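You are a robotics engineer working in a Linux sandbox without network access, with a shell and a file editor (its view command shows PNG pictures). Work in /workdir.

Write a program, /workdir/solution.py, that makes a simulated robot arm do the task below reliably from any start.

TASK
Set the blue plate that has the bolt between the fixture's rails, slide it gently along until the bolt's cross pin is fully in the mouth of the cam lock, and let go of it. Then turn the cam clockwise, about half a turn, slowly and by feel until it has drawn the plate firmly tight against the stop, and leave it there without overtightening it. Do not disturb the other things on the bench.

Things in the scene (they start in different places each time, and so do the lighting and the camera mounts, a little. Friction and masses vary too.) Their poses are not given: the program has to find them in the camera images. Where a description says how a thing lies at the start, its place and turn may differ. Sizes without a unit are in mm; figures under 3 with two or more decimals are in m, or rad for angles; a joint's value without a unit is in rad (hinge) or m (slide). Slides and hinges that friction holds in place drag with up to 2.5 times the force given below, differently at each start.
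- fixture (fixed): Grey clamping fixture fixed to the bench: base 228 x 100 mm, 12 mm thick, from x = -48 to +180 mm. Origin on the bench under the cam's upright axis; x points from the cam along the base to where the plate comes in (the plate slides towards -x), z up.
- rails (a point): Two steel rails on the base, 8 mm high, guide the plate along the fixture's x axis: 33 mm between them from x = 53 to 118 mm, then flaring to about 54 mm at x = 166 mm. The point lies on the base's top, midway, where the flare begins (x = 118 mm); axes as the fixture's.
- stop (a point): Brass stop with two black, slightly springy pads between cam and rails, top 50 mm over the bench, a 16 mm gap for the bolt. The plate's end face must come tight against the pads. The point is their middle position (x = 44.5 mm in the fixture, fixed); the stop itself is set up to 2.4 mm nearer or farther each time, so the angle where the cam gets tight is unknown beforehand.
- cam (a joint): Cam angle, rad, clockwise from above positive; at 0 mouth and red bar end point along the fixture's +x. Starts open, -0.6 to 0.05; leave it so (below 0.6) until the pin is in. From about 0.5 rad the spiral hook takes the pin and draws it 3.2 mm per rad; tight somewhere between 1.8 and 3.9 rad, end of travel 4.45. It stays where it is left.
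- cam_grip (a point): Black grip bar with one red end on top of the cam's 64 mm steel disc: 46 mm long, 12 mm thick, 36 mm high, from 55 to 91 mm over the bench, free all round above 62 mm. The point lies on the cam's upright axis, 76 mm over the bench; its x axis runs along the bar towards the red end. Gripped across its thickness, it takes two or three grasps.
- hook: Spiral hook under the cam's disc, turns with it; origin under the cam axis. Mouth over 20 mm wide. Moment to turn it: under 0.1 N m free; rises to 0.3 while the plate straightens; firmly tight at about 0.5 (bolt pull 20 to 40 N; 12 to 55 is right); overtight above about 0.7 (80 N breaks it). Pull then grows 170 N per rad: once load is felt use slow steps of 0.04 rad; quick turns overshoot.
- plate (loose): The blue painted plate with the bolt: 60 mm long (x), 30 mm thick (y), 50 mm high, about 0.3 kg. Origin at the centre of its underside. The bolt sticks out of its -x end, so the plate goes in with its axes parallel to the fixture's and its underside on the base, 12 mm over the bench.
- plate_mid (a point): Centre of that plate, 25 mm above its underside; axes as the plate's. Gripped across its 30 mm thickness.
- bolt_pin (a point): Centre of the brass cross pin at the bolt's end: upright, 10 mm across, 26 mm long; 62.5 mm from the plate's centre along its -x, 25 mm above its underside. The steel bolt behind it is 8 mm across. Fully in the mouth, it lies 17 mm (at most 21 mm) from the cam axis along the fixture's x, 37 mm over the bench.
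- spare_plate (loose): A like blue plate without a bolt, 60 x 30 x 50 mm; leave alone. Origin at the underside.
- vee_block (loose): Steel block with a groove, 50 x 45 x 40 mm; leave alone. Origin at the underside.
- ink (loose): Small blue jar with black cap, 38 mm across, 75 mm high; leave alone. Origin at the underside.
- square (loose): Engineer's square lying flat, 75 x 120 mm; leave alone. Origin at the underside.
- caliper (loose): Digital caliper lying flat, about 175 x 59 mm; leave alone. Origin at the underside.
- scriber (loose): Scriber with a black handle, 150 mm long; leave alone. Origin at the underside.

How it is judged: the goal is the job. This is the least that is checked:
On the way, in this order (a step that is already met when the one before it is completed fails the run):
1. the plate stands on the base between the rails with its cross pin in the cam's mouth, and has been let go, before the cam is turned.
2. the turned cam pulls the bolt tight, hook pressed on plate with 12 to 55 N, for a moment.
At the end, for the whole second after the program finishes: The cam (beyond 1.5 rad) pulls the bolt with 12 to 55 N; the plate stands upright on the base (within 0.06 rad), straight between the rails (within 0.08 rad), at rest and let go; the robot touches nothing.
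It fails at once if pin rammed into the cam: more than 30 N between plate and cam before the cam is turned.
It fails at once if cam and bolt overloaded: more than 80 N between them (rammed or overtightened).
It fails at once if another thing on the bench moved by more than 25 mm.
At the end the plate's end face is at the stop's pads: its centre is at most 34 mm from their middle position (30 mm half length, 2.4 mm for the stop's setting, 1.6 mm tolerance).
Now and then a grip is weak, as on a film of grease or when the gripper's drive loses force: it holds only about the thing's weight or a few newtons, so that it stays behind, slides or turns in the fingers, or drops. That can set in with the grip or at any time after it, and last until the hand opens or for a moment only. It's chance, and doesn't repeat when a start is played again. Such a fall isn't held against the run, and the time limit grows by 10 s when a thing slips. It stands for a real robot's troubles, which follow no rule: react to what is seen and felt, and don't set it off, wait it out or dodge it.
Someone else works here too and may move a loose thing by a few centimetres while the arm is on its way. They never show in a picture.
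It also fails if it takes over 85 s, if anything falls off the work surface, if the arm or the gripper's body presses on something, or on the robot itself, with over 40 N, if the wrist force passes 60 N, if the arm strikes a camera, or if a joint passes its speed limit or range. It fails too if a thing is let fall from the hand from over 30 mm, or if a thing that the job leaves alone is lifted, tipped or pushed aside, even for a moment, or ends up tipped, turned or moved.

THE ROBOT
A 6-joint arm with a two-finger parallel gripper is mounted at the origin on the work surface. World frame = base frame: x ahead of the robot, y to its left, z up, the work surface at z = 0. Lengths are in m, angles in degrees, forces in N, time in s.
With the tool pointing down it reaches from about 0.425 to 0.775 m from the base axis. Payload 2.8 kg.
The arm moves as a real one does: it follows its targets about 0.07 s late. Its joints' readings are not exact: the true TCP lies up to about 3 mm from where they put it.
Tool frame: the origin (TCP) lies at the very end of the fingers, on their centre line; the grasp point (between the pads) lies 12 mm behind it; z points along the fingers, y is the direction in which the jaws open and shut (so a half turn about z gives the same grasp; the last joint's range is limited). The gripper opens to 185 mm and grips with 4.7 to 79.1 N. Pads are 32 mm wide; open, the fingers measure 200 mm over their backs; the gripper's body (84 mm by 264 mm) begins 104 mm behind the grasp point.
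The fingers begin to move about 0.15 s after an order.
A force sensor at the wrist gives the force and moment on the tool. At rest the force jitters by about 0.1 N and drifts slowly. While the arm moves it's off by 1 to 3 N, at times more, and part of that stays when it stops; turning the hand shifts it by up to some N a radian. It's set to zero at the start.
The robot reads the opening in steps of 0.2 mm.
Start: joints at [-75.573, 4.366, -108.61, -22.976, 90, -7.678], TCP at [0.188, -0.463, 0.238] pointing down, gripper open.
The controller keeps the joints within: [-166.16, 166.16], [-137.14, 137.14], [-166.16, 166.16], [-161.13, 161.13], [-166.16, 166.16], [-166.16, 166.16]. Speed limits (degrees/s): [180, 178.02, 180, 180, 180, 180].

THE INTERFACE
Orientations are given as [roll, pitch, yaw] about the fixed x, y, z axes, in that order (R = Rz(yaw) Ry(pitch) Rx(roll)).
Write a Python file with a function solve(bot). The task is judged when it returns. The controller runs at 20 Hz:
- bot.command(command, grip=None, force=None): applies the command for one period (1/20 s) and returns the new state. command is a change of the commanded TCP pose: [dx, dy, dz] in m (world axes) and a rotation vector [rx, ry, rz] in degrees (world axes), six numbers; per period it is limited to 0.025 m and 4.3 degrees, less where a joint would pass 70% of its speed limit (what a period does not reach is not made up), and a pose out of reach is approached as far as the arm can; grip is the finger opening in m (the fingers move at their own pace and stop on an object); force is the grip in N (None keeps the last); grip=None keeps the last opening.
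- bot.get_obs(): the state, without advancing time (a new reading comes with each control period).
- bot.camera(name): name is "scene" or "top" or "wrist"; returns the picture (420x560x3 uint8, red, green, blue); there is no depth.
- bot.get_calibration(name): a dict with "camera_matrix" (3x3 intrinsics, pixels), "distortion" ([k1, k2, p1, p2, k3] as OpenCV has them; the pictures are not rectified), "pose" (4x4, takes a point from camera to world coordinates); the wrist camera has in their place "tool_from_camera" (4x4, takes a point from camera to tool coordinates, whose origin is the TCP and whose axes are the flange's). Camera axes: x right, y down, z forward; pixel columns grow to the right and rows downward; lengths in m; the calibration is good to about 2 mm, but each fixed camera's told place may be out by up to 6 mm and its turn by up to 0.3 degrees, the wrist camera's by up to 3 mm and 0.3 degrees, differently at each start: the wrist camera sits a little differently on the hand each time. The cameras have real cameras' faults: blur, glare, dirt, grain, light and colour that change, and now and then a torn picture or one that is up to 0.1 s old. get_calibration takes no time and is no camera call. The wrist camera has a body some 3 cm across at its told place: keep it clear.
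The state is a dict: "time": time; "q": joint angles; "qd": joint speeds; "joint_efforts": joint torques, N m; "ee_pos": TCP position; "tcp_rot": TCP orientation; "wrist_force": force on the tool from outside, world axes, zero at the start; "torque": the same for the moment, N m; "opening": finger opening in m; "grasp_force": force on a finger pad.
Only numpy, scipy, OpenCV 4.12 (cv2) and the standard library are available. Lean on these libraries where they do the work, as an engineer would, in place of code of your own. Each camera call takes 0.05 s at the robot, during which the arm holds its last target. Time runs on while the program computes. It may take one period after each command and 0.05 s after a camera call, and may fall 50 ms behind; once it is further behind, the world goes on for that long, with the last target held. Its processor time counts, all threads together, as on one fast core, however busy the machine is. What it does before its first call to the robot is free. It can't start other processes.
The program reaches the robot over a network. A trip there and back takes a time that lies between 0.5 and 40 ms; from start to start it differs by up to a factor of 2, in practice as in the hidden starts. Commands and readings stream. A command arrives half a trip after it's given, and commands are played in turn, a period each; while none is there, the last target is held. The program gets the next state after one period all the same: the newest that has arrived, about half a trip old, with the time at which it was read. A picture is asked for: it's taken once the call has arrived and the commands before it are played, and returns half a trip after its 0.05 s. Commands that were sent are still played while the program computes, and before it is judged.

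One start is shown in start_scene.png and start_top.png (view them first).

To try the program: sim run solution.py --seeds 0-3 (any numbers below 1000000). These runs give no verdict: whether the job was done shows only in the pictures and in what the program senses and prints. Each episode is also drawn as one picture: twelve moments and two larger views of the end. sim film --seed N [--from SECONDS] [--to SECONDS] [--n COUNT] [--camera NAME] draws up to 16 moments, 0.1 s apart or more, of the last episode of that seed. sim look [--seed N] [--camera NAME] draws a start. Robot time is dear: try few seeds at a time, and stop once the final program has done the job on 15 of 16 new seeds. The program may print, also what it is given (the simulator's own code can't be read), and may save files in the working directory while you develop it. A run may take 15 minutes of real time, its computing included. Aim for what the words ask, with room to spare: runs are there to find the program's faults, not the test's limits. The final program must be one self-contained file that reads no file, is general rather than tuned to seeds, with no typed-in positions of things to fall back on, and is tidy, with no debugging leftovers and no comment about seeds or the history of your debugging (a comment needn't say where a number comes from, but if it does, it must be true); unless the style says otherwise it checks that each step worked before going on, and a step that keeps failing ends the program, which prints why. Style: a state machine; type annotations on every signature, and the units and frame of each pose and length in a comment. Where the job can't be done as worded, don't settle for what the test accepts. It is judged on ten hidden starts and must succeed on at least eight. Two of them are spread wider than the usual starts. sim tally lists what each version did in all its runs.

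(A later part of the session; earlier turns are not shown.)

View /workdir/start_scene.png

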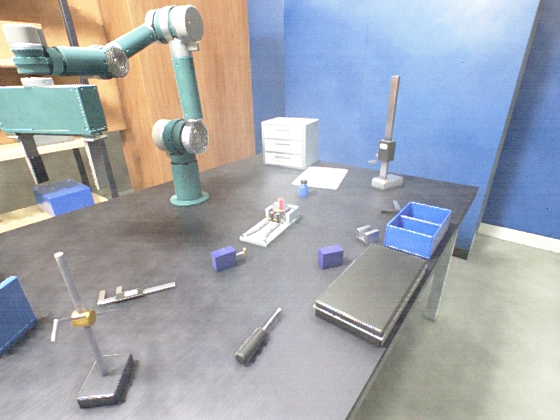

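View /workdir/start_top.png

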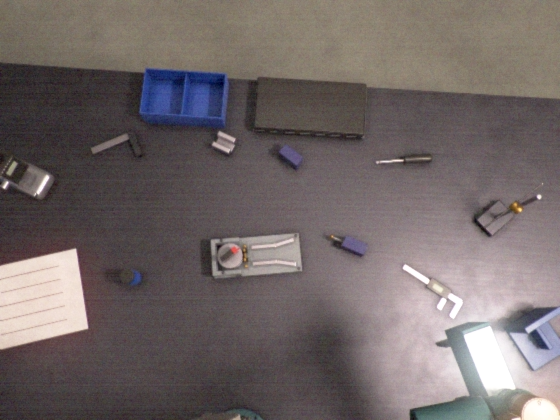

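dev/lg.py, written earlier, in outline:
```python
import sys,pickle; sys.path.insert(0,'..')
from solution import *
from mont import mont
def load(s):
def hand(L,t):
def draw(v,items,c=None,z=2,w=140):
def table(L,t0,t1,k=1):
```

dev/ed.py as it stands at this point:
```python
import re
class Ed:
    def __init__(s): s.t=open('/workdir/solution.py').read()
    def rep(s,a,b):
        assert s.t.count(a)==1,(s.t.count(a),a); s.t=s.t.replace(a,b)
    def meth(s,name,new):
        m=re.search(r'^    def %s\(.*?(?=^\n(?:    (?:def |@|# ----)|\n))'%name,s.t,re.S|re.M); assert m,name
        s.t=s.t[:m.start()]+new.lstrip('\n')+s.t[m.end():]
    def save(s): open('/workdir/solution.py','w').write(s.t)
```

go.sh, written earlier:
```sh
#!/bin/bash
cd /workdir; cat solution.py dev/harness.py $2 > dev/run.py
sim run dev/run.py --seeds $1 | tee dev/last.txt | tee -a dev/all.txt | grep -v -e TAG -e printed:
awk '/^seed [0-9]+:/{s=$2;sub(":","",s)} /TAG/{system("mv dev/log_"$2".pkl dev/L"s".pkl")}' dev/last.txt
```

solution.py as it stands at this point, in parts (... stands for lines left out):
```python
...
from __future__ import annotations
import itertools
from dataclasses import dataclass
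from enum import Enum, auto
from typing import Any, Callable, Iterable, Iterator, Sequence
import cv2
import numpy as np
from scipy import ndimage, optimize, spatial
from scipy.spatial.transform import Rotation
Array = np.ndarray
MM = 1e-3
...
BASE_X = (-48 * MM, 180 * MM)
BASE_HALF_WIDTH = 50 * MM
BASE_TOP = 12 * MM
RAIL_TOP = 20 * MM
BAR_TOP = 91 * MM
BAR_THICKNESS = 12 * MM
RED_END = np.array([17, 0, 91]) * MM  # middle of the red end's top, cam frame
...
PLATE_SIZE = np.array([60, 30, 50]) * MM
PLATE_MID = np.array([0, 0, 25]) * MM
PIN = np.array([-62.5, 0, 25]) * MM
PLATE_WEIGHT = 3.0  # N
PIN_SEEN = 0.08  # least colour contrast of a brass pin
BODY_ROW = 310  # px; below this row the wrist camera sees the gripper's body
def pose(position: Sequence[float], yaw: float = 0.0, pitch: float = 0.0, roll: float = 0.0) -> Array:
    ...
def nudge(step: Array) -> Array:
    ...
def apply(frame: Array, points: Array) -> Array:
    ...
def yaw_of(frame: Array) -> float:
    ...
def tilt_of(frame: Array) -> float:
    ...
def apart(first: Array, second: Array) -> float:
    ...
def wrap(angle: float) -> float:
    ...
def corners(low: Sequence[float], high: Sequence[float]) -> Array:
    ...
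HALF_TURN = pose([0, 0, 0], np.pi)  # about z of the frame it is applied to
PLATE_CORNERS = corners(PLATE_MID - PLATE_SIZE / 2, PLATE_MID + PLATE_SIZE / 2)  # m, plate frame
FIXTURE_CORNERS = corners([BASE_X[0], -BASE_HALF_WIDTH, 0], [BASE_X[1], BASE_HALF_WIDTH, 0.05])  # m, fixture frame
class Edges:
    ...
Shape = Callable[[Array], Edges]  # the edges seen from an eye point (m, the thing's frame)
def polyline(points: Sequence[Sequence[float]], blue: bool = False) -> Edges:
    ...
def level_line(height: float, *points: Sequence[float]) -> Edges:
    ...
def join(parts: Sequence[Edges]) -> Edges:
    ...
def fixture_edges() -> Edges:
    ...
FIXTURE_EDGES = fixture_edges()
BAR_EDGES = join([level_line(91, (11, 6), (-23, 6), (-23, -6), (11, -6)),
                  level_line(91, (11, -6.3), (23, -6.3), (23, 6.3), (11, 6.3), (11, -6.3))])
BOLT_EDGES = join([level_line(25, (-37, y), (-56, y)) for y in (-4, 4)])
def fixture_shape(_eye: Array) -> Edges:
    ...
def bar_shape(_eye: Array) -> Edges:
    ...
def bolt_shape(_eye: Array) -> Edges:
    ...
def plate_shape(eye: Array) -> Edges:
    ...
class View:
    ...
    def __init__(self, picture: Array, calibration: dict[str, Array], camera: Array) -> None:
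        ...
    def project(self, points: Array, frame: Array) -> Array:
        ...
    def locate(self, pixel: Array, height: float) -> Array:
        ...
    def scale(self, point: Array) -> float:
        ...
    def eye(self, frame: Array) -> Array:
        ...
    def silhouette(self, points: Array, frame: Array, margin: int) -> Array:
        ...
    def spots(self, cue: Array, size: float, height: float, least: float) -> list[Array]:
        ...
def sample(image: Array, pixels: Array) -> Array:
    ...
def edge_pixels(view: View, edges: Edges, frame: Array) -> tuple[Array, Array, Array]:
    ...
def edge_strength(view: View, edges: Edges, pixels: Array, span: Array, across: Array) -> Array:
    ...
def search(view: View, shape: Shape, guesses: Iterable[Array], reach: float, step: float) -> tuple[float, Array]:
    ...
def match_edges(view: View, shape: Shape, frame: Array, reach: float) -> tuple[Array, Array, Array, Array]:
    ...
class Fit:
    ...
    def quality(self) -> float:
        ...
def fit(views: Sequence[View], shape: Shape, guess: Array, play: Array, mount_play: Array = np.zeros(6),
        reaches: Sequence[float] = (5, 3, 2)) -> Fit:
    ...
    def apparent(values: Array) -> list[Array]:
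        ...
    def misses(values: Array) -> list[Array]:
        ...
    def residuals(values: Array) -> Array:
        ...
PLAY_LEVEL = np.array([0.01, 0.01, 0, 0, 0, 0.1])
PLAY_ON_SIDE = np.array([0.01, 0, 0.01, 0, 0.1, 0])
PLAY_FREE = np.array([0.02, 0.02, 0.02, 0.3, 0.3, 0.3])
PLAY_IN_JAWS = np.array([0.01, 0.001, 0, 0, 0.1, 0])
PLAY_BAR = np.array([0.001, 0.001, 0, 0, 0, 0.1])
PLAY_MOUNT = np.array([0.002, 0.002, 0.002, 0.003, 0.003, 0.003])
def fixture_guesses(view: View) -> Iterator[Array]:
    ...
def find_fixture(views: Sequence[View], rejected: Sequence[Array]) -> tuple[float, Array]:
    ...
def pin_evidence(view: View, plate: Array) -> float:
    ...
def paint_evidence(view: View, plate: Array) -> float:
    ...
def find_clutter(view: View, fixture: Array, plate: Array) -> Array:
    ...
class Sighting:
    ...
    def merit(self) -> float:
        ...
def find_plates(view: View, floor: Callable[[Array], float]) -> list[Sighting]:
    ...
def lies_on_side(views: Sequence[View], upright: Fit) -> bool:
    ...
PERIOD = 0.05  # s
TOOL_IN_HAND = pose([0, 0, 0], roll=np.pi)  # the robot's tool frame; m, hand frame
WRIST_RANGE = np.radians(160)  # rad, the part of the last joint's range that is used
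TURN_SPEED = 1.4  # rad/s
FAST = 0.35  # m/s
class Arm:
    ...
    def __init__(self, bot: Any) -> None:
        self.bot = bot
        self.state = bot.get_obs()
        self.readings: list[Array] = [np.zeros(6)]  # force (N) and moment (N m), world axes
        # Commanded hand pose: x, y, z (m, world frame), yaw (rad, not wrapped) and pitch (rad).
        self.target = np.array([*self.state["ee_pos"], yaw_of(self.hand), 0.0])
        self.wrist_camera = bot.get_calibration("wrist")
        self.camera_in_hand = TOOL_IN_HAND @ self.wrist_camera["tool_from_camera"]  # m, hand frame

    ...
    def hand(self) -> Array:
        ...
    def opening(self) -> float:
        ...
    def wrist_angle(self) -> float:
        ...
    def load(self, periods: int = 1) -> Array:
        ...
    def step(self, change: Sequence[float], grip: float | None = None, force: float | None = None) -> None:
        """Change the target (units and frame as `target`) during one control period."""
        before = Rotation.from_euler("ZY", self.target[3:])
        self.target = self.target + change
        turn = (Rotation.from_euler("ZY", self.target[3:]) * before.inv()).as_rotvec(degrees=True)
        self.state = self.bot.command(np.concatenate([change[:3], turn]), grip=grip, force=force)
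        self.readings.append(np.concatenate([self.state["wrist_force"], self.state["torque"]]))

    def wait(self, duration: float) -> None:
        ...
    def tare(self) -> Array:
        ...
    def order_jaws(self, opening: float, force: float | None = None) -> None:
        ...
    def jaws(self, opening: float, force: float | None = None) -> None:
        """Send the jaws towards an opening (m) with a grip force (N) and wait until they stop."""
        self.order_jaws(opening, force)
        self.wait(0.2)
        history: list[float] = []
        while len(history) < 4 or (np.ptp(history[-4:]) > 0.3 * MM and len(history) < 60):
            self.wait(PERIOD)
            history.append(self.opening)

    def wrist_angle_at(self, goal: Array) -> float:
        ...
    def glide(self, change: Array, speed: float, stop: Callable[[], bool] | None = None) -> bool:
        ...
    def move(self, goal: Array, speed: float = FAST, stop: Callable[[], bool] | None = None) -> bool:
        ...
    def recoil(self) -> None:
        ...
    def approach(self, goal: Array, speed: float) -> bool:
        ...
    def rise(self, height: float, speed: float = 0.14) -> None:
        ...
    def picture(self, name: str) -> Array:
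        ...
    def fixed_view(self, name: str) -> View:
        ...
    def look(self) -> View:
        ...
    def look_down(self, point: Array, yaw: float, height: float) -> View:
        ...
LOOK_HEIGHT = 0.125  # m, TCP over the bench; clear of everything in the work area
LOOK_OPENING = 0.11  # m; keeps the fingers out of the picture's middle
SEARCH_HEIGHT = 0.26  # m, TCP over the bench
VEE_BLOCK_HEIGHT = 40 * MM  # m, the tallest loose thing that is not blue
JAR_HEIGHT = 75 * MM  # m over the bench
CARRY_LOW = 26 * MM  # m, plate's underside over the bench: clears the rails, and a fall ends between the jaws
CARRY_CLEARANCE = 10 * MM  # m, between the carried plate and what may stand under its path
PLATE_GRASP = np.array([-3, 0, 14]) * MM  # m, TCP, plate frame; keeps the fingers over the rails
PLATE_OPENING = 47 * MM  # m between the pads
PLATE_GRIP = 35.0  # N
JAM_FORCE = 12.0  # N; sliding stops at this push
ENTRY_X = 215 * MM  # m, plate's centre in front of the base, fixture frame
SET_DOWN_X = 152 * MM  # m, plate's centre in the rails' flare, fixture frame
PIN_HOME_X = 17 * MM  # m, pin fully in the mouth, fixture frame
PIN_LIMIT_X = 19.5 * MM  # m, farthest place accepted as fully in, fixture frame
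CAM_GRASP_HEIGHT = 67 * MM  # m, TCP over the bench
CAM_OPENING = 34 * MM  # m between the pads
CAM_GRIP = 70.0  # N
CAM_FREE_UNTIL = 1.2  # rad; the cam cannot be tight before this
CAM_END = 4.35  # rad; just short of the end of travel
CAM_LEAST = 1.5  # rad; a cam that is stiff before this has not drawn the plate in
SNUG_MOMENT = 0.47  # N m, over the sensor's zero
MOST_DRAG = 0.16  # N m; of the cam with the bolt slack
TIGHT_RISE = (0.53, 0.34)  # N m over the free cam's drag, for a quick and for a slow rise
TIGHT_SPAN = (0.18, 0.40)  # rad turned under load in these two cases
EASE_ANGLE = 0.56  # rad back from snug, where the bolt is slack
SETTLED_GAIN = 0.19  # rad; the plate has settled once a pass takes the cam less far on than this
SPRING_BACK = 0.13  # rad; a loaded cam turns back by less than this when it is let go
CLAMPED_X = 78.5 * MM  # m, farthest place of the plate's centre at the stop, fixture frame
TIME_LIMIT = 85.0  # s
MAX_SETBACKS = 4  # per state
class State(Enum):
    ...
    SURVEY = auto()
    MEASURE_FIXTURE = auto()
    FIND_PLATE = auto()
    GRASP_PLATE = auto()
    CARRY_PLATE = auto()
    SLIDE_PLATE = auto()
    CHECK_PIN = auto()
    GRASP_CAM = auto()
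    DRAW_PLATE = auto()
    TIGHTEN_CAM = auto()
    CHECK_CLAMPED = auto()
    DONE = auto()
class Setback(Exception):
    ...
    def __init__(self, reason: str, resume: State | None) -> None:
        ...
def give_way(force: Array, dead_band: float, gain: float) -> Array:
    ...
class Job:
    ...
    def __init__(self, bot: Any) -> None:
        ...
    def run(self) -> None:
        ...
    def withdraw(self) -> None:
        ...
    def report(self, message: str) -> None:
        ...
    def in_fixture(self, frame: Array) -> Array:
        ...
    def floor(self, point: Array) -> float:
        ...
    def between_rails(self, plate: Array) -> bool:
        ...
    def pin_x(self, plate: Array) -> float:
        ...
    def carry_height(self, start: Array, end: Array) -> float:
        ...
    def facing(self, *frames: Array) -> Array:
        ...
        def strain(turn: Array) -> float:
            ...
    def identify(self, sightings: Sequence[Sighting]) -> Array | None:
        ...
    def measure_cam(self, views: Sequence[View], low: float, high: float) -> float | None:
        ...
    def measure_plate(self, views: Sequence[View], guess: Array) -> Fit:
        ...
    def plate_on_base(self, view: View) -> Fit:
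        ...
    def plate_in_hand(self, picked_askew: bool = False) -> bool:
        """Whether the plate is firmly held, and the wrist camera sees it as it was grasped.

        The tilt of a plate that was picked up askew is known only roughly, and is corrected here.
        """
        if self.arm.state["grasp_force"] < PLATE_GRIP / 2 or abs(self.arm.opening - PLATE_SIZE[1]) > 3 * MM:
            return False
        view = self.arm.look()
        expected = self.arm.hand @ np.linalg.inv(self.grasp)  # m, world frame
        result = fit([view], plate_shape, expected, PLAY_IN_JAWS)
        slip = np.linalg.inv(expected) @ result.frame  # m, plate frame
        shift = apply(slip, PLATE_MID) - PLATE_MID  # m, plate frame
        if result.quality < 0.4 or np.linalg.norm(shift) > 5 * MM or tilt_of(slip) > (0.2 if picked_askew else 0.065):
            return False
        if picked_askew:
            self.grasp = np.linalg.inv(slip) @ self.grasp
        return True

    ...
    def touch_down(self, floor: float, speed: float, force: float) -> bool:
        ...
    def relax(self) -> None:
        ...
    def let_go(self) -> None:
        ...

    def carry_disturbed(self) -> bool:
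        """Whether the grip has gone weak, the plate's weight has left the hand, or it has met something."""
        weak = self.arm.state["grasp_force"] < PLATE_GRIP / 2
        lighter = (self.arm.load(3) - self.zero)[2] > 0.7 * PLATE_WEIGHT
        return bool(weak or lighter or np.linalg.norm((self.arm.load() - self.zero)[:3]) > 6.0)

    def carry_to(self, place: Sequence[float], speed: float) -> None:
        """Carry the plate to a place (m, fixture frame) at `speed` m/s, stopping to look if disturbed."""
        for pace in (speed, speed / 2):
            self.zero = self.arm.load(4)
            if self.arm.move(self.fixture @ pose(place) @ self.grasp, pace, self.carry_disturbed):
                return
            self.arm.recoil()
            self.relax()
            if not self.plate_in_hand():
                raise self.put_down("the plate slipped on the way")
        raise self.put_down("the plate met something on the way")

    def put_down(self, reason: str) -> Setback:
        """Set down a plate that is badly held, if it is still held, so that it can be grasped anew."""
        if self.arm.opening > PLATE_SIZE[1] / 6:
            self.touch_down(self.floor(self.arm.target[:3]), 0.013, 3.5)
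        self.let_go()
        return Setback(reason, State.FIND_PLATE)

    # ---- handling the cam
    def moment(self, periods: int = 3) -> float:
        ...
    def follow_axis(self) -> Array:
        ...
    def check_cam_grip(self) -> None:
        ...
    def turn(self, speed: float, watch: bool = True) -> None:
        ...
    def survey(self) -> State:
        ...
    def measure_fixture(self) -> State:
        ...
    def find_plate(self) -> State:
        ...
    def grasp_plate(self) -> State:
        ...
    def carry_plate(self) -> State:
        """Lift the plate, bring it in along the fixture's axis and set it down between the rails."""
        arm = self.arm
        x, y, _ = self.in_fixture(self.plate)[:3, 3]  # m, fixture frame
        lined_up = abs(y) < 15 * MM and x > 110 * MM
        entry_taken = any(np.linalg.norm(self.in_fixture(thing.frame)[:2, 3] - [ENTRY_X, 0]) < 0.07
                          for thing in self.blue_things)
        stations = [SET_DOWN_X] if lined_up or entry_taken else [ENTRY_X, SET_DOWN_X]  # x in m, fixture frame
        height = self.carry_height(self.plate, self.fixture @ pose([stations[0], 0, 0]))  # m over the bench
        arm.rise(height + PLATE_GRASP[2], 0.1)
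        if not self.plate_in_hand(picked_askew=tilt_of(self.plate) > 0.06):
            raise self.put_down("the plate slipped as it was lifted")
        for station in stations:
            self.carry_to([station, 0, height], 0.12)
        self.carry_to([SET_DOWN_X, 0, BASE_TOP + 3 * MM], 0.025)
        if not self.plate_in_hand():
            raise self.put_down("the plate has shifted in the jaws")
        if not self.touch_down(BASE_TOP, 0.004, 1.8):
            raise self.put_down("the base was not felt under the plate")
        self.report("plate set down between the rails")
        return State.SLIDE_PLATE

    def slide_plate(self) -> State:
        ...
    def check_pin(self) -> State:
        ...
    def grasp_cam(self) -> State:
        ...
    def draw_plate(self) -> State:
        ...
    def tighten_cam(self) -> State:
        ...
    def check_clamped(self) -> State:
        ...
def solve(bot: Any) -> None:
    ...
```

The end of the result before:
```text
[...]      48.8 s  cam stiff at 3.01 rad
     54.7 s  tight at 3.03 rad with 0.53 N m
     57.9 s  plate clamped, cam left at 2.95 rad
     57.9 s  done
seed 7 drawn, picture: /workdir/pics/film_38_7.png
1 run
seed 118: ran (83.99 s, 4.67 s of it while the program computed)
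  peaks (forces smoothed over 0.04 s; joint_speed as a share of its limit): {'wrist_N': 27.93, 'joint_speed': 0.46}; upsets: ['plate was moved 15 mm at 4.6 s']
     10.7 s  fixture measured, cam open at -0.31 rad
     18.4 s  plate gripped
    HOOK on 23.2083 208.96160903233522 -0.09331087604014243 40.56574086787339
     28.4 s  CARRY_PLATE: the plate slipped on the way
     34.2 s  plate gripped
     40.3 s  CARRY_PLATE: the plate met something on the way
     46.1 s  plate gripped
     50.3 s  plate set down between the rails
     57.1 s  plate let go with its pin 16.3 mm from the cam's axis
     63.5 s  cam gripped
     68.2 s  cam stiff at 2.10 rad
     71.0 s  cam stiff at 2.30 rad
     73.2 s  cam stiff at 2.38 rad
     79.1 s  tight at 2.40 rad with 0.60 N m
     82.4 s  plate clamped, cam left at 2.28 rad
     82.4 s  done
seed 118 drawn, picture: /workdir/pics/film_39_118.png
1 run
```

```bash
cd /workdir/dev; python3 -c "
from lg import *
L=load(118); table(L,34.2,39.5,3)"
```

```text
34.23 cmd  207.4   1.0  14.0 |  207.9   0.8  14.1 -1.740 |   0.4  -0.7   0.2 | -0.13 -0.07  0.021 | 29.9 35
34.38 cmd  207.4   1.0  18.7 |  207.9   1.0  14.7 -1.740 |   0.1  -1.4  -1.6 | -0.37  0.02  0.010 | 29.9 12
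34.53 cmd  207.4   1.0  31.3 |  208.2  -0.8  22.9 -1.740 |   0.4   1.7  -1.9 |  0.40  0.01  0.011 | 29.9 12
34.68 cmd  207.4   1.0  39.6 |  208.1  -0.2  36.9 -1.740 |   0.6  -1.3  -0.4 | -0.44 -0.00  0.006 | 29.9 12
34.83 cmd  207.4   1.0  40.0 |  207.9   1.1  41.7 -1.740 |   0.9   0.5  -3.4 |  0.04 -0.09  0.010 | 29.9 35
34.98 cmd  207.4   1.0  40.0 |  207.9   1.0  41.6 -1.740 |   0.3   0.2  -3.4 |  0.00 -0.03  0.008 | 29.9 35
35.33 cmd  204.9   0.9  40.0 |  207.8   1.5  41.7 -1.740 |   2.7  -0.3  -2.8 | -0.15 -0.53  0.006 | 29.9 35
35.48 cmd  207.8   1.6  41.7 |  207.5   1.9  41.3 -1.742 |   6.1  -0.6   0.0 | -0.21 -1.65 -0.036 | 29.9 35
35.63 cmd  207.9   1.7  41.7 |  207.6   1.9  41.2 -1.739 |   4.7   2.1  -2.1 |  0.55 -1.19 -0.076 | 29.9 35
35.78 cmd  208.0   1.7  41.7 |  207.6   1.9  41.2 -1.739 |   5.5   2.3  -2.0 |  0.63 -1.43 -0.092 | 29.9 35
35.93 cmd  208.2   1.7  41.7 |  207.6   1.9  41.2 -1.739 |   5.0   1.9  -2.3 |  0.52 -1.24 -0.071 | 29.9 35
36.08 cmd  208.2   1.7  41.7 |  207.7   1.7  41.5 -1.739 |   4.1   0.7  -5.3 |  0.12 -1.10 -0.022 | 29.9 35
36.23 cmd  208.2   1.7  41.7 |  207.8   1.9  42.1 -1.740 |   3.4  -0.1  -4.8 | -0.21 -0.87  0.013 | 29.9 35
36.59 cmd  203.7   1.6  41.6 |  207.8   2.3  42.8 -1.740 |   2.2  -0.2  -4.3 | -0.14 -0.56  0.009 | 29.9 35
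36.74 cmd  207.7   2.2  42.9 |  207.7   1.8  42.8 -1.746 |   1.9   0.8  -4.4 |  0.27 -0.60 -0.054 | 29.9 35
36.89 cmd  207.7   2.2  42.9 |  207.9   1.9  43.5 -1.743 |   0.8   0.2  -3.4 |  0.02 -0.18 -0.006 | 29.9 35
37.04 cmd  207.7   2.2  42.9 |  207.9   1.9  43.5 -1.743 |   0.8   0.5  -3.7 |  0.06 -0.19  0.002 | 29.9 35
37.19 cmd  207.6   2.2  42.9 |  207.9   1.9  43.5 -1.743 |   0.7   0.5  -3.4 |  0.06 -0.20  0.008 | 29.9 35
37.34 cmd  207.6   2.2  42.9 |  207.9   1.9  43.5 -1.743 |   1.0   0.6  -3.6 |  0.07 -0.22 -0.004 | 29.9 35
37.49 cmd  207.6   2.2  42.9 |  208.0   1.9  43.5 -1.743 |   0.2   0.3  -3.6 |  0.01 -0.01  0.017 | 29.9 35
37.84 cmd  207.6   2.2  42.9 |  208.3   2.0  43.5 -1.743 |   0.2   0.1  -3.5 | -0.00 -0.01  0.004 | 29.9 35
37.99 cmd  207.6   2.2  42.9 |  208.3   2.0  43.5 -1.743 |   0.2   0.1  -3.5 | -0.01 -0.00  0.014 | 29.9 35
38.14 cmd  207.6   2.2  42.3 |  208.3   2.5  43.8 -1.743 |   0.4   0.2  -3.1 |  0.01 -0.02  0.022 | 29.9 35
38.29 cmd  207.6   2.2  40.3 |  208.3   2.4  43.6 -1.743 |   0.4  -0.2  -3.7 | -0.07 -0.02  0.008 | 29.9 35
38.44 cmd  207.6   2.2  38.4 |  208.2   3.2  41.7 -1.743 |  -0.3   0.2  -3.2 | -0.01 -0.02  0.009 | 29.9 35
38.59 cmd  207.6   2.2  36.4 |  208.1   3.8  39.6 -1.743 |   0.1   0.3  -3.2 | -0.02 -0.00  0.002 | 29.9 35
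38.74 cmd  207.6   2.2  34.5 |  208.0   4.2  37.6 -1.743 |   0.3   0.3  -3.0 |  0.01 -0.01  0.009 | 29.9 35
38.89 cmd  207.6   2.2  35.8 |  208.0   4.0  36.8 -1.742 |   3.1 -13.7  20.7 | -3.72 -0.80 -0.035 | 29.9 35
39.04 cmd  207.6   2.2  35.8 |  208.0   3.9  36.7 -1.742 |   1.1  -1.8  -1.4 | -0.21 -0.07  0.004 | 32.0 0
39.19 cmd  207.6   2.2  35.8 |  208.0   4.0  36.8 -1.742 |   0.3   0.5   0.7 | -0.00  0.01  0.023 | 46.0 0
39.34 cmd  207.6   2.2  35.8 |  208.1   3.3  36.2 -1.742 |   0.2   0.5   0.2 | -0.01  0.02  0.009 | 46.9 0
39.49 cmd  207.6   2.2  36.1 |  208.3   2.4  35.6 -1.742 |   0.3   0.1   0.1 | -0.01  0.01  0.010 | 46.9 0
```

```bash
cd /workdir/dev; python3 - <<'E'
from ed import *
e=Ed()
e.rep('''        # Commanded hand pose''','''        self.weakest_grip = 0.0  # N, since the jaws last came to rest
        # Commanded hand pose''')
e.rep('''self.state["torque"]]))
''','''self.state["torque"]]))
        self.weakest_grip = min(self.weakest_grip, self.state["grasp_force"])
''')
e.rep('''            history.append(self.opening)
''','''            history.append(self.opening)
        self.weakest_grip = self.state["grasp_force"]
''')
e.rep('if self.arm.state["grasp_force"] < PLATE_GRIP / 2 or','if self.arm.weakest_grip < PLATE_GRIP / 2 or')
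e.rep('weak = self.arm.state["grasp_force"] <','weak = self.arm.weakest_grip <')
e.rep("Whether the plate is firmly held, and","Whether the plate has been held firmly all along, and")
e.rep("lined_up = abs(y) < 15 * MM and x > 110 * MM","lined_up = abs(y) < 15 * MM and 110 * MM < x < ENTRY_X + 15 * MM")
e.rep('''            self.carry_to([station, 0, height], 0.12)
''','''            over_edge = height <= CARRY_LOW and station == SET_DOWN_X
            self.carry_to([station, 0, height], 0.06 if over_edge else 0.12)
''')
e.rep('''        if not self.plate_in_hand():
            raise self.put_down("the plate has shifted in the jaws")
''','')
e.meth('carry_to','''
    def carry_to(self, place: Sequence[float], speed: float) -> None:
        """Carry the plate to a place (m, fixture frame) at `speed` m/s; look at it there, or if disturbed."""
        for pace in (speed, speed / 2):
            self.zero = self.arm.load(4)
            arrived = self.arm.move(self.fixture @ pose(place) @ self.grasp, pace, self.carry_disturbed)
            if not arrived:
                self.arm.recoil()
                self.relax()
            if not self.plate_in_hand():
                raise self.put_down("the plate slipped on the way")
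            if arrived:
                return
        raise self.put_down("the plate met something on the way")
''')
e.save()
E
cd ..; awk 'length>120' solution.py; sim run solution.py --seeds 200-207 | tee dev/f1.txt
```

```text
seed 200: ran (59.5 s, 1.24 s of it while the program computed)
  peaks (forces smoothed over 0.04 s; joint_speed as a share of its limit): {'wrist_N': 19.71, 'joint_speed': 0.46}
  printed:
      7.8 s  fixture measured, cam open at -0.58 rad
     15.1 s  plate gripped
     24.3 s  plate set down between the rails
     31.4 s  plate let go with its pin 16.8 mm from the cam's axis
     37.9 s  cam gripped
     46.0 s  cam stiff at 2.85 rad
     48.6 s  cam stiff at 3.02 rad
     55.1 s  tight at 3.16 rad with 0.63 N m
     58.0 s  plate clamped, cam left at 3.06 rad
     58.0 s  done
seed 201: ran (53.76 s, 1.13 s of it while the program computed)
  peaks (forces smoothed over 0.04 s; joint_speed as a share of its limit): {'wrist_N': 20.62, 'joint_speed': 0.46}
  printed:
      8.1 s  fixture measured, cam open at -0.02 rad
     15.1 s  plate gripped
     22.9 s  plate set down between the rails
     29.6 s  plate let go with its pin 16.4 mm from the cam's axis
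     35.7 s  cam gripped
     40.3 s  cam stiff at 2.16 rad
     42.8 s  cam stiff at 2.29 rad
     49.0 s  tight at 2.31 rad with 0.51 N m
     52.2 s  plate clamped, cam left at 2.23 rad
     52.2 s  done
seed 202: ran (56.08 s, 1.58 s of it while the program computed)
  peaks (forces smoothed over 0.04 s; joint_speed as a share of its limit): {'wrist_N': 18.05, 'joint_speed': 0.47}
  printed:
      8.5 s  fixture measured, cam open at -0.47 rad
     15.6 s  plate gripped
     24.2 s  plate set down between the rails
     31.6 s  plate let go with its pin 18.0 mm from the cam's axis
     38.0 s  cam gripped
     43.1 s  cam stiff at 2.09 rad
     45.6 s  cam stiff at 2.25 rad
     51.6 s  tight at 2.32 rad with 0.61 N m
     54.6 s  plate clamped, cam left at 2.23 rad
     54.6 s  done
seed 203: ran (56.08 s, 0.95 s of it while the program computed)
  peaks (forces smoothed over 0.04 s; joint_speed as a share of its limit): {'wrist_N': 22.73, 'joint_speed': 0.46}; upsets: ['plate was moved 23 mm at 9.6 s']
  printed:
      7.9 s  fixture measured, cam open at -0.15 rad
     14.7 s  plate gripped
     22.6 s  plate set down between the rails
     29.4 s  plate let go with its pin 16.3 mm from the cam's axis
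     35.7 s  cam gripped
     40.0 s  cam stiff at 1.85 rad
     42.8 s  cam stiff at 2.08 rad
     45.3 s  cam stiff at 2.22 rad
     51.4 s  tight at 2.32 rad with 0.63 N m
     54.6 s  plate clamped, cam left at 2.23 rad
     54.6 s  done
seed 204: ran (73.79 s, 1.97 s of it while the program computed)
  peaks (forces smoothed over 0.04 s; joint_speed as a share of its limit): {'wrist_N': 33.85, 'joint_speed': 0.46}
  printed:
      8.2 s  fixture measured, cam open at 0.05 rad
     15.1 s  plate gripped
     27.0 s  CARRY_PLATE: the plate met something on the way
     32.8 s  plate gripped
     37.4 s  CHECK_PIN: the pin is still 61.3 mm from the cam's axis
     43.3 s  plate gripped
     49.1 s  plate let go with its pin 16.6 mm from the cam's axis
     55.2 s  cam gripped
     60.4 s  cam stiff at 2.45 rad
     63.0 s  cam stiff at 2.60 rad
     69.2 s  tight at 2.63 rad with 0.53 N m
     72.3 s  plate clamped, cam left at 2.54 rad
     72.3 s  done
seed 205: ran (56.09 s, 1.57 s of it while the program computed)
  peaks (forces smoothed over 0.04 s; joint_speed as a share of its limit): {'wrist_N': 26.84, 'joint_speed': 0.46}; upsets: ['plate was moved 21 mm at 2.7 s']
  printed:
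      8.3 s  fixture measured, cam open at -0.34 rad
     15.6 s  plate gripped
     24.9 s  plate set down between the rails
     31.8 s  plate let go with its pin 16.6 mm from the cam's axis
     38.1 s  cam gripped
     42.9 s  cam stiff at 2.05 rad
     45.3 s  cam stiff at 2.19 rad
     51.3 s  tight at 2.24 rad with 0.59 N m
     54.6 s  plate clamped, cam left at 2.15 rad
     54.6 s  done
seed 206: ran (66.59 s, 1.3 s of it while the program computed)
  peaks (forces smoothed over 0.04 s; joint_speed as a share of its limit): {'wrist_N': 23.82, 'joint_speed': 0.46}; upsets: ['plate was moved 22 mm at 9.6 s']
  printed:
      8.1 s  fixture measured, cam open at -0.20 rad
     14.7 s  plate gripped
     21.4 s  CARRY_PLATE: the plate slipped as it was lifted
     26.9 s  plate gripped
     35.4 s  plate set down between the rails
     42.0 s  plate let go with its pin 16.5 mm from the cam's axis
     48.2 s  cam gripped
     53.1 s  cam stiff at 2.22 rad
     55.8 s  cam stiff at 2.38 rad
     62.0 s  tight at 2.44 rad with 0.58 N m
     65.1 s  plate clamped, cam left at 2.39 rad
     65.1 s  done
seed 207: ran (54.84 s, 1.26 s of it while the program computed)
  peaks (forces smoothed over 0.04 s; joint_speed as a share of its limit): {'wrist_N': 25.07, 'joint_speed': 0.46}; upsets: ['plate was moved 16 mm at 2.2 s']
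  printed:
      8.3 s  fixture measured, cam open at -0.17 rad
     15.4 s  plate gripped
     23.9 s  plate set down between the rails
     30.7 s  plate let go with its pin 15.9 mm from the cam's axis
     37.0 s  cam gripped
     41.1 s  cam stiff at 1.91 rad
     43.8 s  cam stiff at 2.10 rad
     50.0 s  tight at 2.19 rad with 0.62 N m
     53.3 s  plate clamped, cam left at 2.09 rad
     53.3 s  done
seed 200 drawn, picture: /workdir/pics/film_47_200.png
seed 201 drawn, picture: /workdir/pics/film_47_201.png
seed 202 drawn, picture: /workdir/pics/film_47_202.png
seed 203 drawn, picture: /workdir/pics/film_47_203.png
seed 204 drawn, picture: /workdir/pics/film_47_204.png
seed 205 drawn, picture: /workdir/pics/film_47_205.png
seed 206 drawn, picture: /workdir/pics/film_47_206.png
seed 207 drawn, picture: /workdir/pics/film_47_207.png
8 run
```

View /workdir/pics/film_47_204.png

```bash
cd /workdir; sim film --seed 204 --from 19 --to 36 --n 12 --camera wrist | tee /tmp/o; cp $(grep -o '/workdir/pics/[^ ]*png' /tmp/o | tail -1) dev/z.png; cd dev; printf '\nJob.grasp_cam=lambda s: State.DONE\n' > exp5.py; ./go.sh 204 dev/exp5.py; python3 -c "
from lg import *
L=load(204); print(L['states']); S=[t for t,n in L['states'] if n=='CARRY_PLATE'][0]; table(L,S,S+11,3); S=[t for t,n in L['states'] if n=='SLIDE_PLATE'][0]; print(); table(L,S,S+2,2)"
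```

View /workdir/dev/z.png

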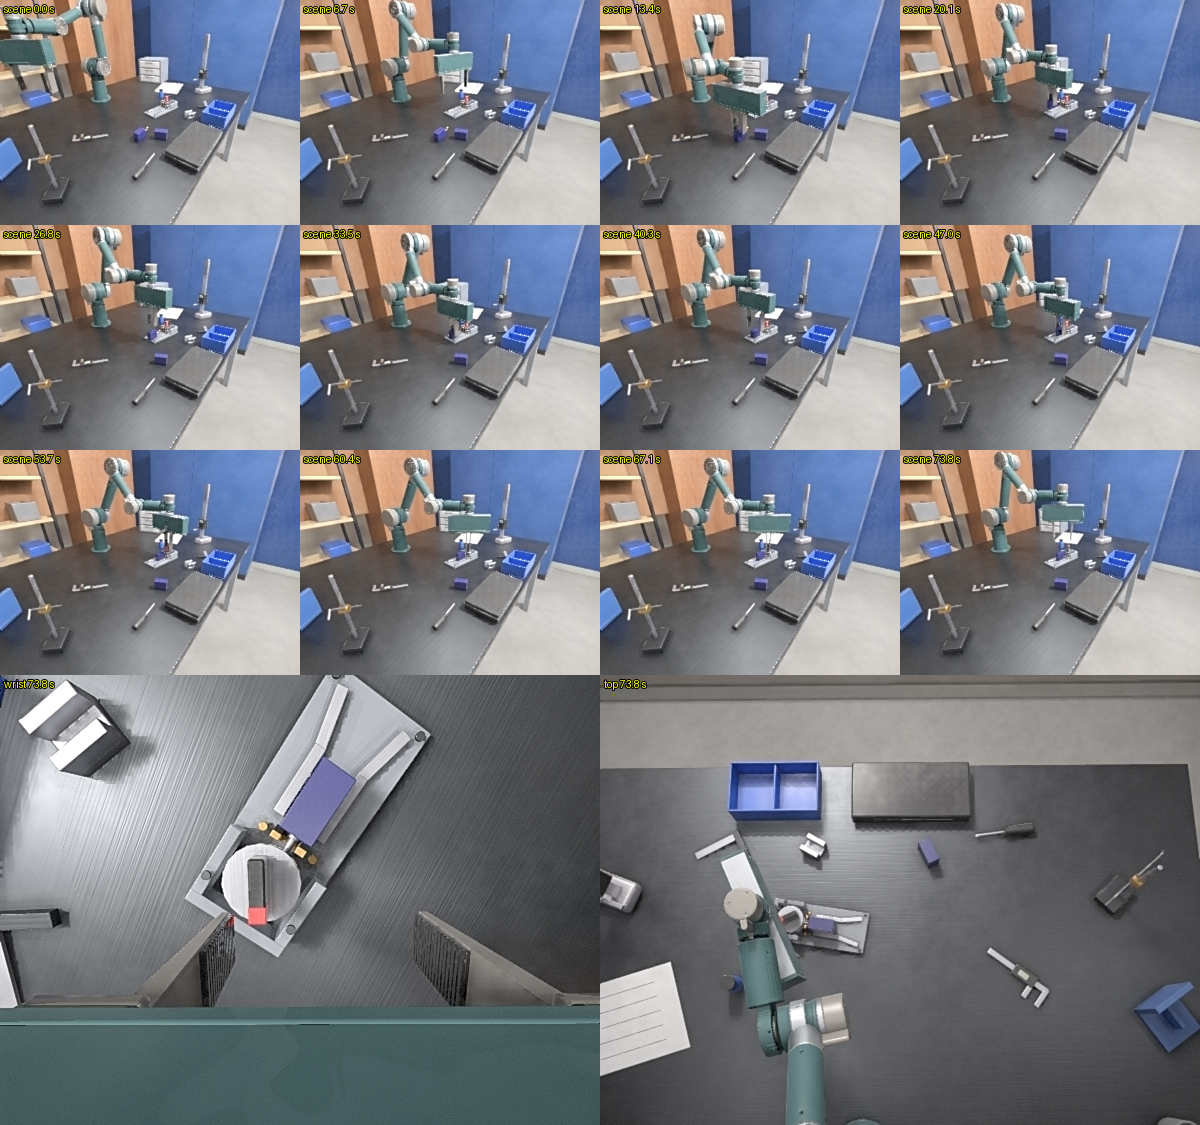

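```text
picture: /workdir/pics/part_2_204.png
seed 204: ran (32.2 s, 1.24 s of it while the program computed)
  peaks (forces smoothed over 0.04 s; joint_speed as a share of its limit): {'wrist_N': 8.84, 'joint_speed': 0.46}
      7.9 s  fixture measured, cam open at 0.05 rad
     14.9 s  plate gripped
     24.0 s  plate set down between the rails
     30.6 s  plate let go with its pin 16.6 mm from the cam's axis
     30.6 s  done
seed 204 drawn, picture: /workdir/pics/film_48_204.png
1 run
[(0.0, 'SURVEY'), (1.0333, 'MEASURE_FIXTURE'), (8.5167, 'FIND_PLATE'), (10.65, 'GRASP_PLATE'), (14.925, 'CARRY_PLATE'), (24.0083, 'SLIDE_PLATE'), (29.5583, 'CHECK_PIN'), (30.8917, 'GRASP_CAM')]
14.93 cmd  374.9 146.4  14.0 |  375.3 146.3  14.1 -1.528 |  -0.0  -0.6   0.6 | -0.10 -0.01  0.001 | 29.9 35
15.07 cmd  374.9 146.4  19.4 |  375.2 146.2  14.3 -1.528 |  -0.3  -0.3  -5.5 | -0.04  0.02 -0.004 | 29.9 35
15.22 cmd  374.9 146.4  34.0 |  374.6 144.1  22.1 -1.528 |  -0.2   0.1  -4.1 |  0.01 -0.02  0.023 | 29.9 35
15.38 cmd  374.9 146.4  49.0 |  374.9 145.0  39.8 -1.528 |   0.5   0.1  -3.5 |  0.04 -0.02 -0.010 | 29.9 35
15.53 cmd  374.9 146.4  64.0 |  375.2 146.2  56.3 -1.528 |   0.1  -0.3  -3.5 |  0.02 -0.02  0.005 | 29.9 35
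15.68 cmd  374.9 146.4  73.6 |  375.4 146.6  70.8 -1.528 |  -0.0  -0.1  -3.4 | -0.04 -0.01 -0.001 | 29.9 35
15.82 cmd  374.9 146.4  74.0 |  375.6 147.3  76.4 -1.528 |   0.3   0.3  -3.4 |  0.05 -0.02  0.003 | 29.9 35
15.97 cmd  374.9 146.4  74.0 |  375.5 147.1  76.2 -1.528 |   0.1   0.0  -3.9 |  0.01 -0.02  0.012 | 29.9 35
16.35 cmd  373.1 144.7  74.0 |  375.5 147.1  76.2 -1.528 |   0.0   0.1  -4.0 |  0.00 -0.00 -0.004 | 29.9 35
16.50 cmd  361.7 134.5  74.0 |  370.9 142.1  73.3 -1.536 |   1.4   0.5  -3.4 |  0.12 -0.13  0.006 | 29.9 35
16.65 cmd  348.5 122.6  74.0 |  357.2 129.1  72.1 -1.551 |   0.4  -0.4  -4.0 | -0.01 -0.01  0.012 | 29.9 35
16.80 cmd  335.3 110.8  74.0 |  343.7 117.5  72.7 -1.568 |   0.5  -0.1  -3.9 |  0.02 -0.03  0.007 | 29.9 35
16.95 cmd  322.1  98.9  74.0 |  330.5 105.6  72.7 -1.585 |   0.1  -0.0  -2.9 |  0.01 -0.02  0.003 | 29.9 35
17.10 cmd  308.9  87.0  74.0 |  317.3  93.8  72.8 -1.602 |   0.4  -0.1  -3.5 |  0.02 -0.02 -0.010 | 29.9 35
17.25 cmd  295.7  75.2  74.0 |  304.1  82.0  72.9 -1.619 |  -0.1   0.7  -3.4 |  0.01 -0.01  0.009 | 29.9 35
17.40 cmd  282.5  63.3  74.0 |  290.9  70.1  72.9 -1.637 |   0.2   0.5  -3.8 |  0.01 -0.02  0.009 | 29.9 35
17.55 cmd  269.2  51.4  74.0 |  277.7  58.3  73.0 -1.654 |   0.5   0.1  -3.3 |  0.02 -0.03  0.004 | 29.9 35
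17.70 cmd  256.0  39.6  74.0 |  264.5  46.5  73.1 -1.671 |  -0.4   0.4  -3.5 |  0.02 -0.00  0.004 | 29.9 35
17.85 cmd  242.8  27.7  74.0 |  251.1  34.6  73.7 -1.689 |  -0.6  -0.1  -3.4 |  0.01 -0.01 -0.005 | 29.9 35
18.00 cmd  229.6  15.8  74.0 |  237.7  22.8  74.4 -1.706 |  -0.3   0.2  -3.6 | -0.00 -0.03  0.017 | 29.9 35
18.15 cmd  216.8   4.3  74.0 |  224.4  10.9  74.7 -1.724 |   0.4   0.0  -4.3 |  0.00 -0.01  0.007 | 29.9 35
18.30 cmd  212.0   0.0  74.0 |  213.5   0.8  74.6 -1.736 |  -0.6  -1.0  -3.4 | -0.14  0.10  0.003 | 29.9 35
18.45 cmd  212.0   0.0  74.0 |  211.8  -0.3  74.8 -1.738 |   0.3   0.0  -3.6 | -0.01 -0.01 -0.004 | 29.9 35
18.60 cmd  212.0   0.0  74.0 |  211.8  -0.3  74.8 -1.738 |   0.4  -0.0  -3.8 |  0.01 -0.01  0.003 | 29.9 35
18.97 cmd  205.8   0.0  74.0 |  211.7  -0.3  74.8 -1.740 |   1.4  -0.1  -3.6 |  0.03 -0.18  0.009 | 29.9 35
19.12 cmd  189.1   0.0  74.0 |  201.2  -0.2  75.5 -1.743 |   0.6   0.0  -4.0 | -0.02 -0.09 -0.006 | 29.9 35
19.27 cmd  171.9   0.0  74.0 |  182.6   1.1  76.1 -1.740 |  -0.1   0.3  -3.7 |  0.01  0.01  0.004 | 29.9 35
19.42 cmd  155.2   0.0  74.0 |  164.8   0.5  75.2 -1.739 |   0.2  -0.0  -4.0 | -0.02 -0.00  0.007 | 29.9 35
19.57 cmd  149.0   0.0  74.0 |  150.6   0.4  75.0 -1.738 |  -2.1  -0.2  -4.1 |  0.01  0.15 -0.011 | 29.9 35
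19.72 cmd  149.0   0.0  74.0 |  148.5   0.2  74.9 -1.738 |   0.1  -0.1  -3.6 | -0.01 -0.00  0.003 | 29.9 35
19.87 cmd  149.0   0.0  74.0 |  148.6   0.2  74.8 -1.738 |   0.4   0.1  -3.5 | -0.01 -0.01  0.002 | 29.9 35
20.23 cmd  149.0   0.0  71.5 |  148.6  -0.0  74.4 -1.738 |   0.2   0.3  -3.2 |  0.01 -0.01 -0.002 | 29.9 35
20.38 cmd  149.0   0.0  67.8 |  148.8   1.5  71.8 -1.738 |  -0.1   0.2  -3.5 |  0.02 -0.01  0.004 | 29.9 35
20.53 cmd  149.0   0.0  64.0 |  149.2   1.3  67.6 -1.739 |  -0.0   0.0  -3.7 | -0.02 -0.01 -0.008 | 29.9 35
20.68 cmd  149.0   0.0  60.3 |  149.4   0.5  63.3 -1.739 |   0.2   0.1  -3.5 | -0.01 -0.01  0.011 | 29.9 35
20.83 cmd  149.0   0.0  56.5 |  149.5   0.4  59.5 -1.739 |  -0.3   0.2  -3.8 |  0.01 -0.00 -0.007 | 29.9 35
20.98 cmd  149.0   0.0  52.8 |  149.5   0.3  55.7 -1.739 |  -0.2  -0.1  -3.6 | -0.00 -0.01 -0.004 | 29.9 35
21.13 cmd  149.0   0.0  49.0 |  149.5   0.2  51.9 -1.740 |   0.1   0.2  -3.6 | -0.01 -0.01 -0.007 | 29.9 35
21.28 cmd  149.0   0.0  45.3 |  149.5   0.2  48.2 -1.739 |  -0.1   0.2  -3.7 |  0.00 -0.00  0.010 | 29.9 35
21.43 cmd  149.0   0.0  41.5 |  149.5   0.2  44.4 -1.739 |   0.2  -0.2  -3.7 | -0.00 -0.01 -0.003 | 29.9 35
21.58 cmd  149.0   0.0  37.8 |  149.5   0.2  40.7 -1.739 |  -0.3  -0.2  -3.9 | -0.00 -0.02 -0.005 | 29.9 35
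21.73 cmd  149.0   0.0  34.0 |  149.5   0.2  36.9 -1.739 |   0.1   0.2  -3.5 |  0.00 -0.01 -0.004 | 29.9 35
21.88 cmd  149.0   0.0  30.3 |  149.5   0.2  33.2 -1.739 |  -0.1   0.1  -3.6 | -0.01 -0.00 -0.002 | 29.9 35
22.03 cmd  149.0   0.0  29.0 |  149.5  -0.1  29.7 -1.739 |  -0.4  -0.1  -3.8 | -0.01  0.01 -0.010 | 29.9 35
22.18 cmd  149.0   0.0  29.0 |  149.5  -0.1  29.3 -1.739 |  -0.2  -0.0  -3.4 | -0.00  0.00  0.001 | 29.9 35
22.56 cmd  149.0   0.0  29.0 |  149.5  -0.1  29.3 -1.739 |  -0.2  -0.2  -3.5 |  0.01  0.00 -0.001 | 29.9 35
22.71 cmd  149.0   0.0  29.0 |  149.5  -0.1  29.3 -1.739 |  -0.4  -0.2  -3.5 | -0.00 -0.01 -0.010 | 29.9 35
22.86 cmd  149.0   0.0  29.0 |  149.5  -0.1  29.3 -1.740 |  -0.2  -0.1  -3.4 | -0.01 -0.01 -0.013 | 29.9 35
23.01 cmd  149.0   0.0  28.6 |  149.5  -0.1  29.3 -1.739 |  -0.2  -0.0  -3.6 | -0.00 -0.00  0.001 | 29.9 35
23.16 cmd  149.0   0.0  28.0 |  149.4   0.5  29.7 -1.739 |  -0.2  -0.2  -3.9 |  0.01  0.01 -0.005 | 29.9 35
23.31 cmd  149.0   0.0  27.4 |  149.4   1.1  30.1 -1.740 |   0.0  -0.0  -3.3 | -0.00 -0.01 -0.018 | 29.9 35
23.46 cmd  149.0   0.0  26.8 |  149.4   1.0  29.0 -1.740 |  -0.0   0.1  -3.6 | -0.01 -0.01 -0.004 | 29.9 35
23.61 cmd  149.0   0.0  26.2 |  149.5   0.3  27.6 -1.740 |   0.0  -0.1  -4.2 | -0.02 -0.02 -0.009 | 29.9 35
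23.76 cmd  149.0   0.0  25.6 |  149.5   0.2  26.8 -1.739 |  -0.0  -0.1  -4.0 | -0.01  0.00  0.002 | 29.9 35
23.91 cmd  149.0   0.0  25.0 |  149.5   0.2  26.2 -1.739 |   0.2  -0.1  -3.5 | -0.00 -0.01  0.008 | 29.9 35
24.06 cmd  148.8  -0.0  25.5 |  149.4   0.5  26.0 -1.739 |   0.5  -2.9   2.5 | -0.74 -0.01  0.047 | 29.9 35
24.21 cmd  147.0  -0.0  25.6 |  149.4   0.5  26.0 -1.739 |   0.5  -2.8   2.3 | -0.74 -0.01  0.054 | 29.9 35
24.36 cmd  143.4  -0.1  25.8 |  148.5   0.3  26.0 -1.743 |   3.2   0.9   2.9 |  0.21 -0.73 -0.028 | 29.9 35
24.51 cmd  138.3  -0.1  26.0 |  144.5  -0.3  26.1 -1.743 |   4.3   0.6   4.4 |  0.14 -0.92 -0.018 | 29.9 35
24.66 cmd  133.0  -0.1  26.2 |  138.4  -1.0  26.1 -1.742 |   1.4   0.0  -0.6 |  0.07 -0.30 -0.020 | 29.9 35
24.81 cmd  127.8  -0.0  26.2 |  131.6  -1.0  26.7 -1.739 |   0.1   0.3  -3.7 |  0.00  0.01 -0.003 | 29.9 35
24.96 cmd  122.5  -0.0  25.9 |  125.9  -0.1  27.2 -1.739 |   0.3   0.1  -3.5 | -0.01 -0.01  0.010 | 29.9 35
25.11 cmd  117.3  -0.0  25.6 |  120.7  -0.1  26.6 -1.739 |  -0.3   0.1  -3.7 | -0.00  0.00 -0.005 | 29.9 35
25.26 cmd  112.0  -0.0  25.5 |  115.4   0.0  26.3 -1.739 |   0.5   0.2  -3.5 |  0.00 -0.00  0.009 | 29.9 35
25.41 cmd  106.8  -0.0  25.4 |  110.2   0.1  26.2 -1.739 |  -0.1  -0.0  -3.9 | -0.02 -0.01  0.012 | 29.9 35
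25.56 cmd  101.5  -0.0  25.4 |  104.9   0.1  26.2 -1.739 |   0.1   0.2  -3.7 | -0.00 -0.00  0.008 | 29.9 35
25.71 cmd   96.3  -0.0  25.3 |   99.7   0.2  26.1 -1.739 |   0.5   0.2  -3.8 | -0.00 -0.01  0.001 | 29.9 35
25.86 cmd   91.0  -0.0  25.2 |   94.4   0.2  26.1 -1.739 |  -0.1   0.2  -3.1 |  0.00 -0.05  0.005 | 29.9 35

24.01 cmd  149.0   0.0  25.4 |  149.4   0.4  26.0 -1.739 |   0.4  -2.7   2.0 | -0.71 -0.03  0.041 | 29.9 35
24.11 cmd  148.4  -0.0  25.5 |  149.4   0.5  26.0 -1.739 |   0.6  -2.9   2.5 | -0.74 -0.02  0.054 | 29.9 35
24.21 cmd  147.0  -0.0  25.6 |  149.4   0.5  26.0 -1.739 |   0.5  -2.8   2.3 | -0.74 -0.01  0.054 | 29.9 35
24.31 cmd  144.8  -0.1  25.7 |  149.2   0.5  26.1 -1.742 |   2.4   0.6   0.5 |  0.10 -0.49  0.001 | 29.9 35
24.41 cmd  141.8  -0.1  25.8 |  147.5   0.0  26.0 -1.743 |   6.4   0.7   8.0 |  0.22 -1.36 -0.010 | 29.9 35
24.51 cmd  138.3  -0.1  26.0 |  144.5  -0.3  26.1 -1.743 |   4.3   0.6   4.4 |  0.14 -0.92 -0.018 | 29.9 35
24.61 cmd  134.8  -0.1  26.2 |  140.6  -0.8  26.1 -1.742 |   2.8   0.3   2.3 |  0.09 -0.56 -0.016 | 29.9 35
24.71 cmd  131.3  -0.1  26.2 |  136.1  -1.2  26.2 -1.741 |   0.3   0.3  -3.7 |  0.02 -0.08 -0.004 | 29.9 35
24.81 cmd  127.8  -0.0  26.2 |  131.6  -1.0  26.7 -1.739 |   0.1   0.3  -3.7 |  0.00  0.01 -0.003 | 29.9 35
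24.91 cmd  124.3  -0.0  26.0 |  127.7  -0.3  27.3 -1.739 |   0.3  -0.0  -3.6 |  0.01 -0.01  0.018 | 29.9 35
25.01 cmd  120.8  -0.0  25.8 |  124.2  -0.1  27.0 -1.739 |   0.1  -0.1  -3.8 |  0.00 -0.01 -0.004 | 29.9 35
25.11 cmd  117.3  -0.0  25.6 |  120.7  -0.1  26.6 -1.739 |  -0.3   0.1  -3.7 | -0.00  0.00 -0.005 | 29.9 35
25.21 cmd  113.8  -0.0  25.5 |  117.1  -0.0  26.3 -1.739 |  -0.3  -0.3  -3.4 | -0.01 -0.00  0.000 | 29.9 35
25.31 cmd  110.3  -0.0  25.5 |  113.7   0.0  26.2 -1.739 |  -0.0  -0.2  -3.7 | -0.02 -0.02 -0.002 | 29.9 35
25.41 cmd  106.8  -0.0  25.4 |  110.2   0.1  26.2 -1.739 |  -0.1  -0.0  -3.9 | -0.02 -0.01  0.012 | 29.9 35
25.51 cmd  103.3  -0.0  25.4 |  106.7   0.1  26.2 -1.739 |  -0.1   0.2  -3.8 | -0.00 -0.03  0.005 | 29.9 35
25.61 cmd   99.8  -0.0  25.3 |  103.2   0.2  26.2 -1.739 |  -0.1  -0.0  -4.2 |  0.00  0.00 -0.008 | 29.9 35
25.71 cmd   96.3  -0.0  25.3 |   99.7   0.2  26.1 -1.739 |   0.5   0.2  -3.8 | -0.00 -0.01  0.001 | 29.9 35
25.81 cmd   92.8  -0.0  25.3 |   96.2   0.2  26.1 -1.739 |   0.2  -0.1  -3.3 |  0.00 -0.03  0.014 | 29.9 35
25.91 cmd   89.3  -0.0  25.2 |   92.7   0.2  26.1 -1.739 |   0.1   0.1  -3.3 | -0.00 -0.06 -0.008 | 29.9 35
26.01 cmd   86.0  -0.0  25.2 |   89.2   0.3  26.1 -1.739 |   0.4   0.0  -2.9 |  0.00 -0.10  0.009 | 29.9 35
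```

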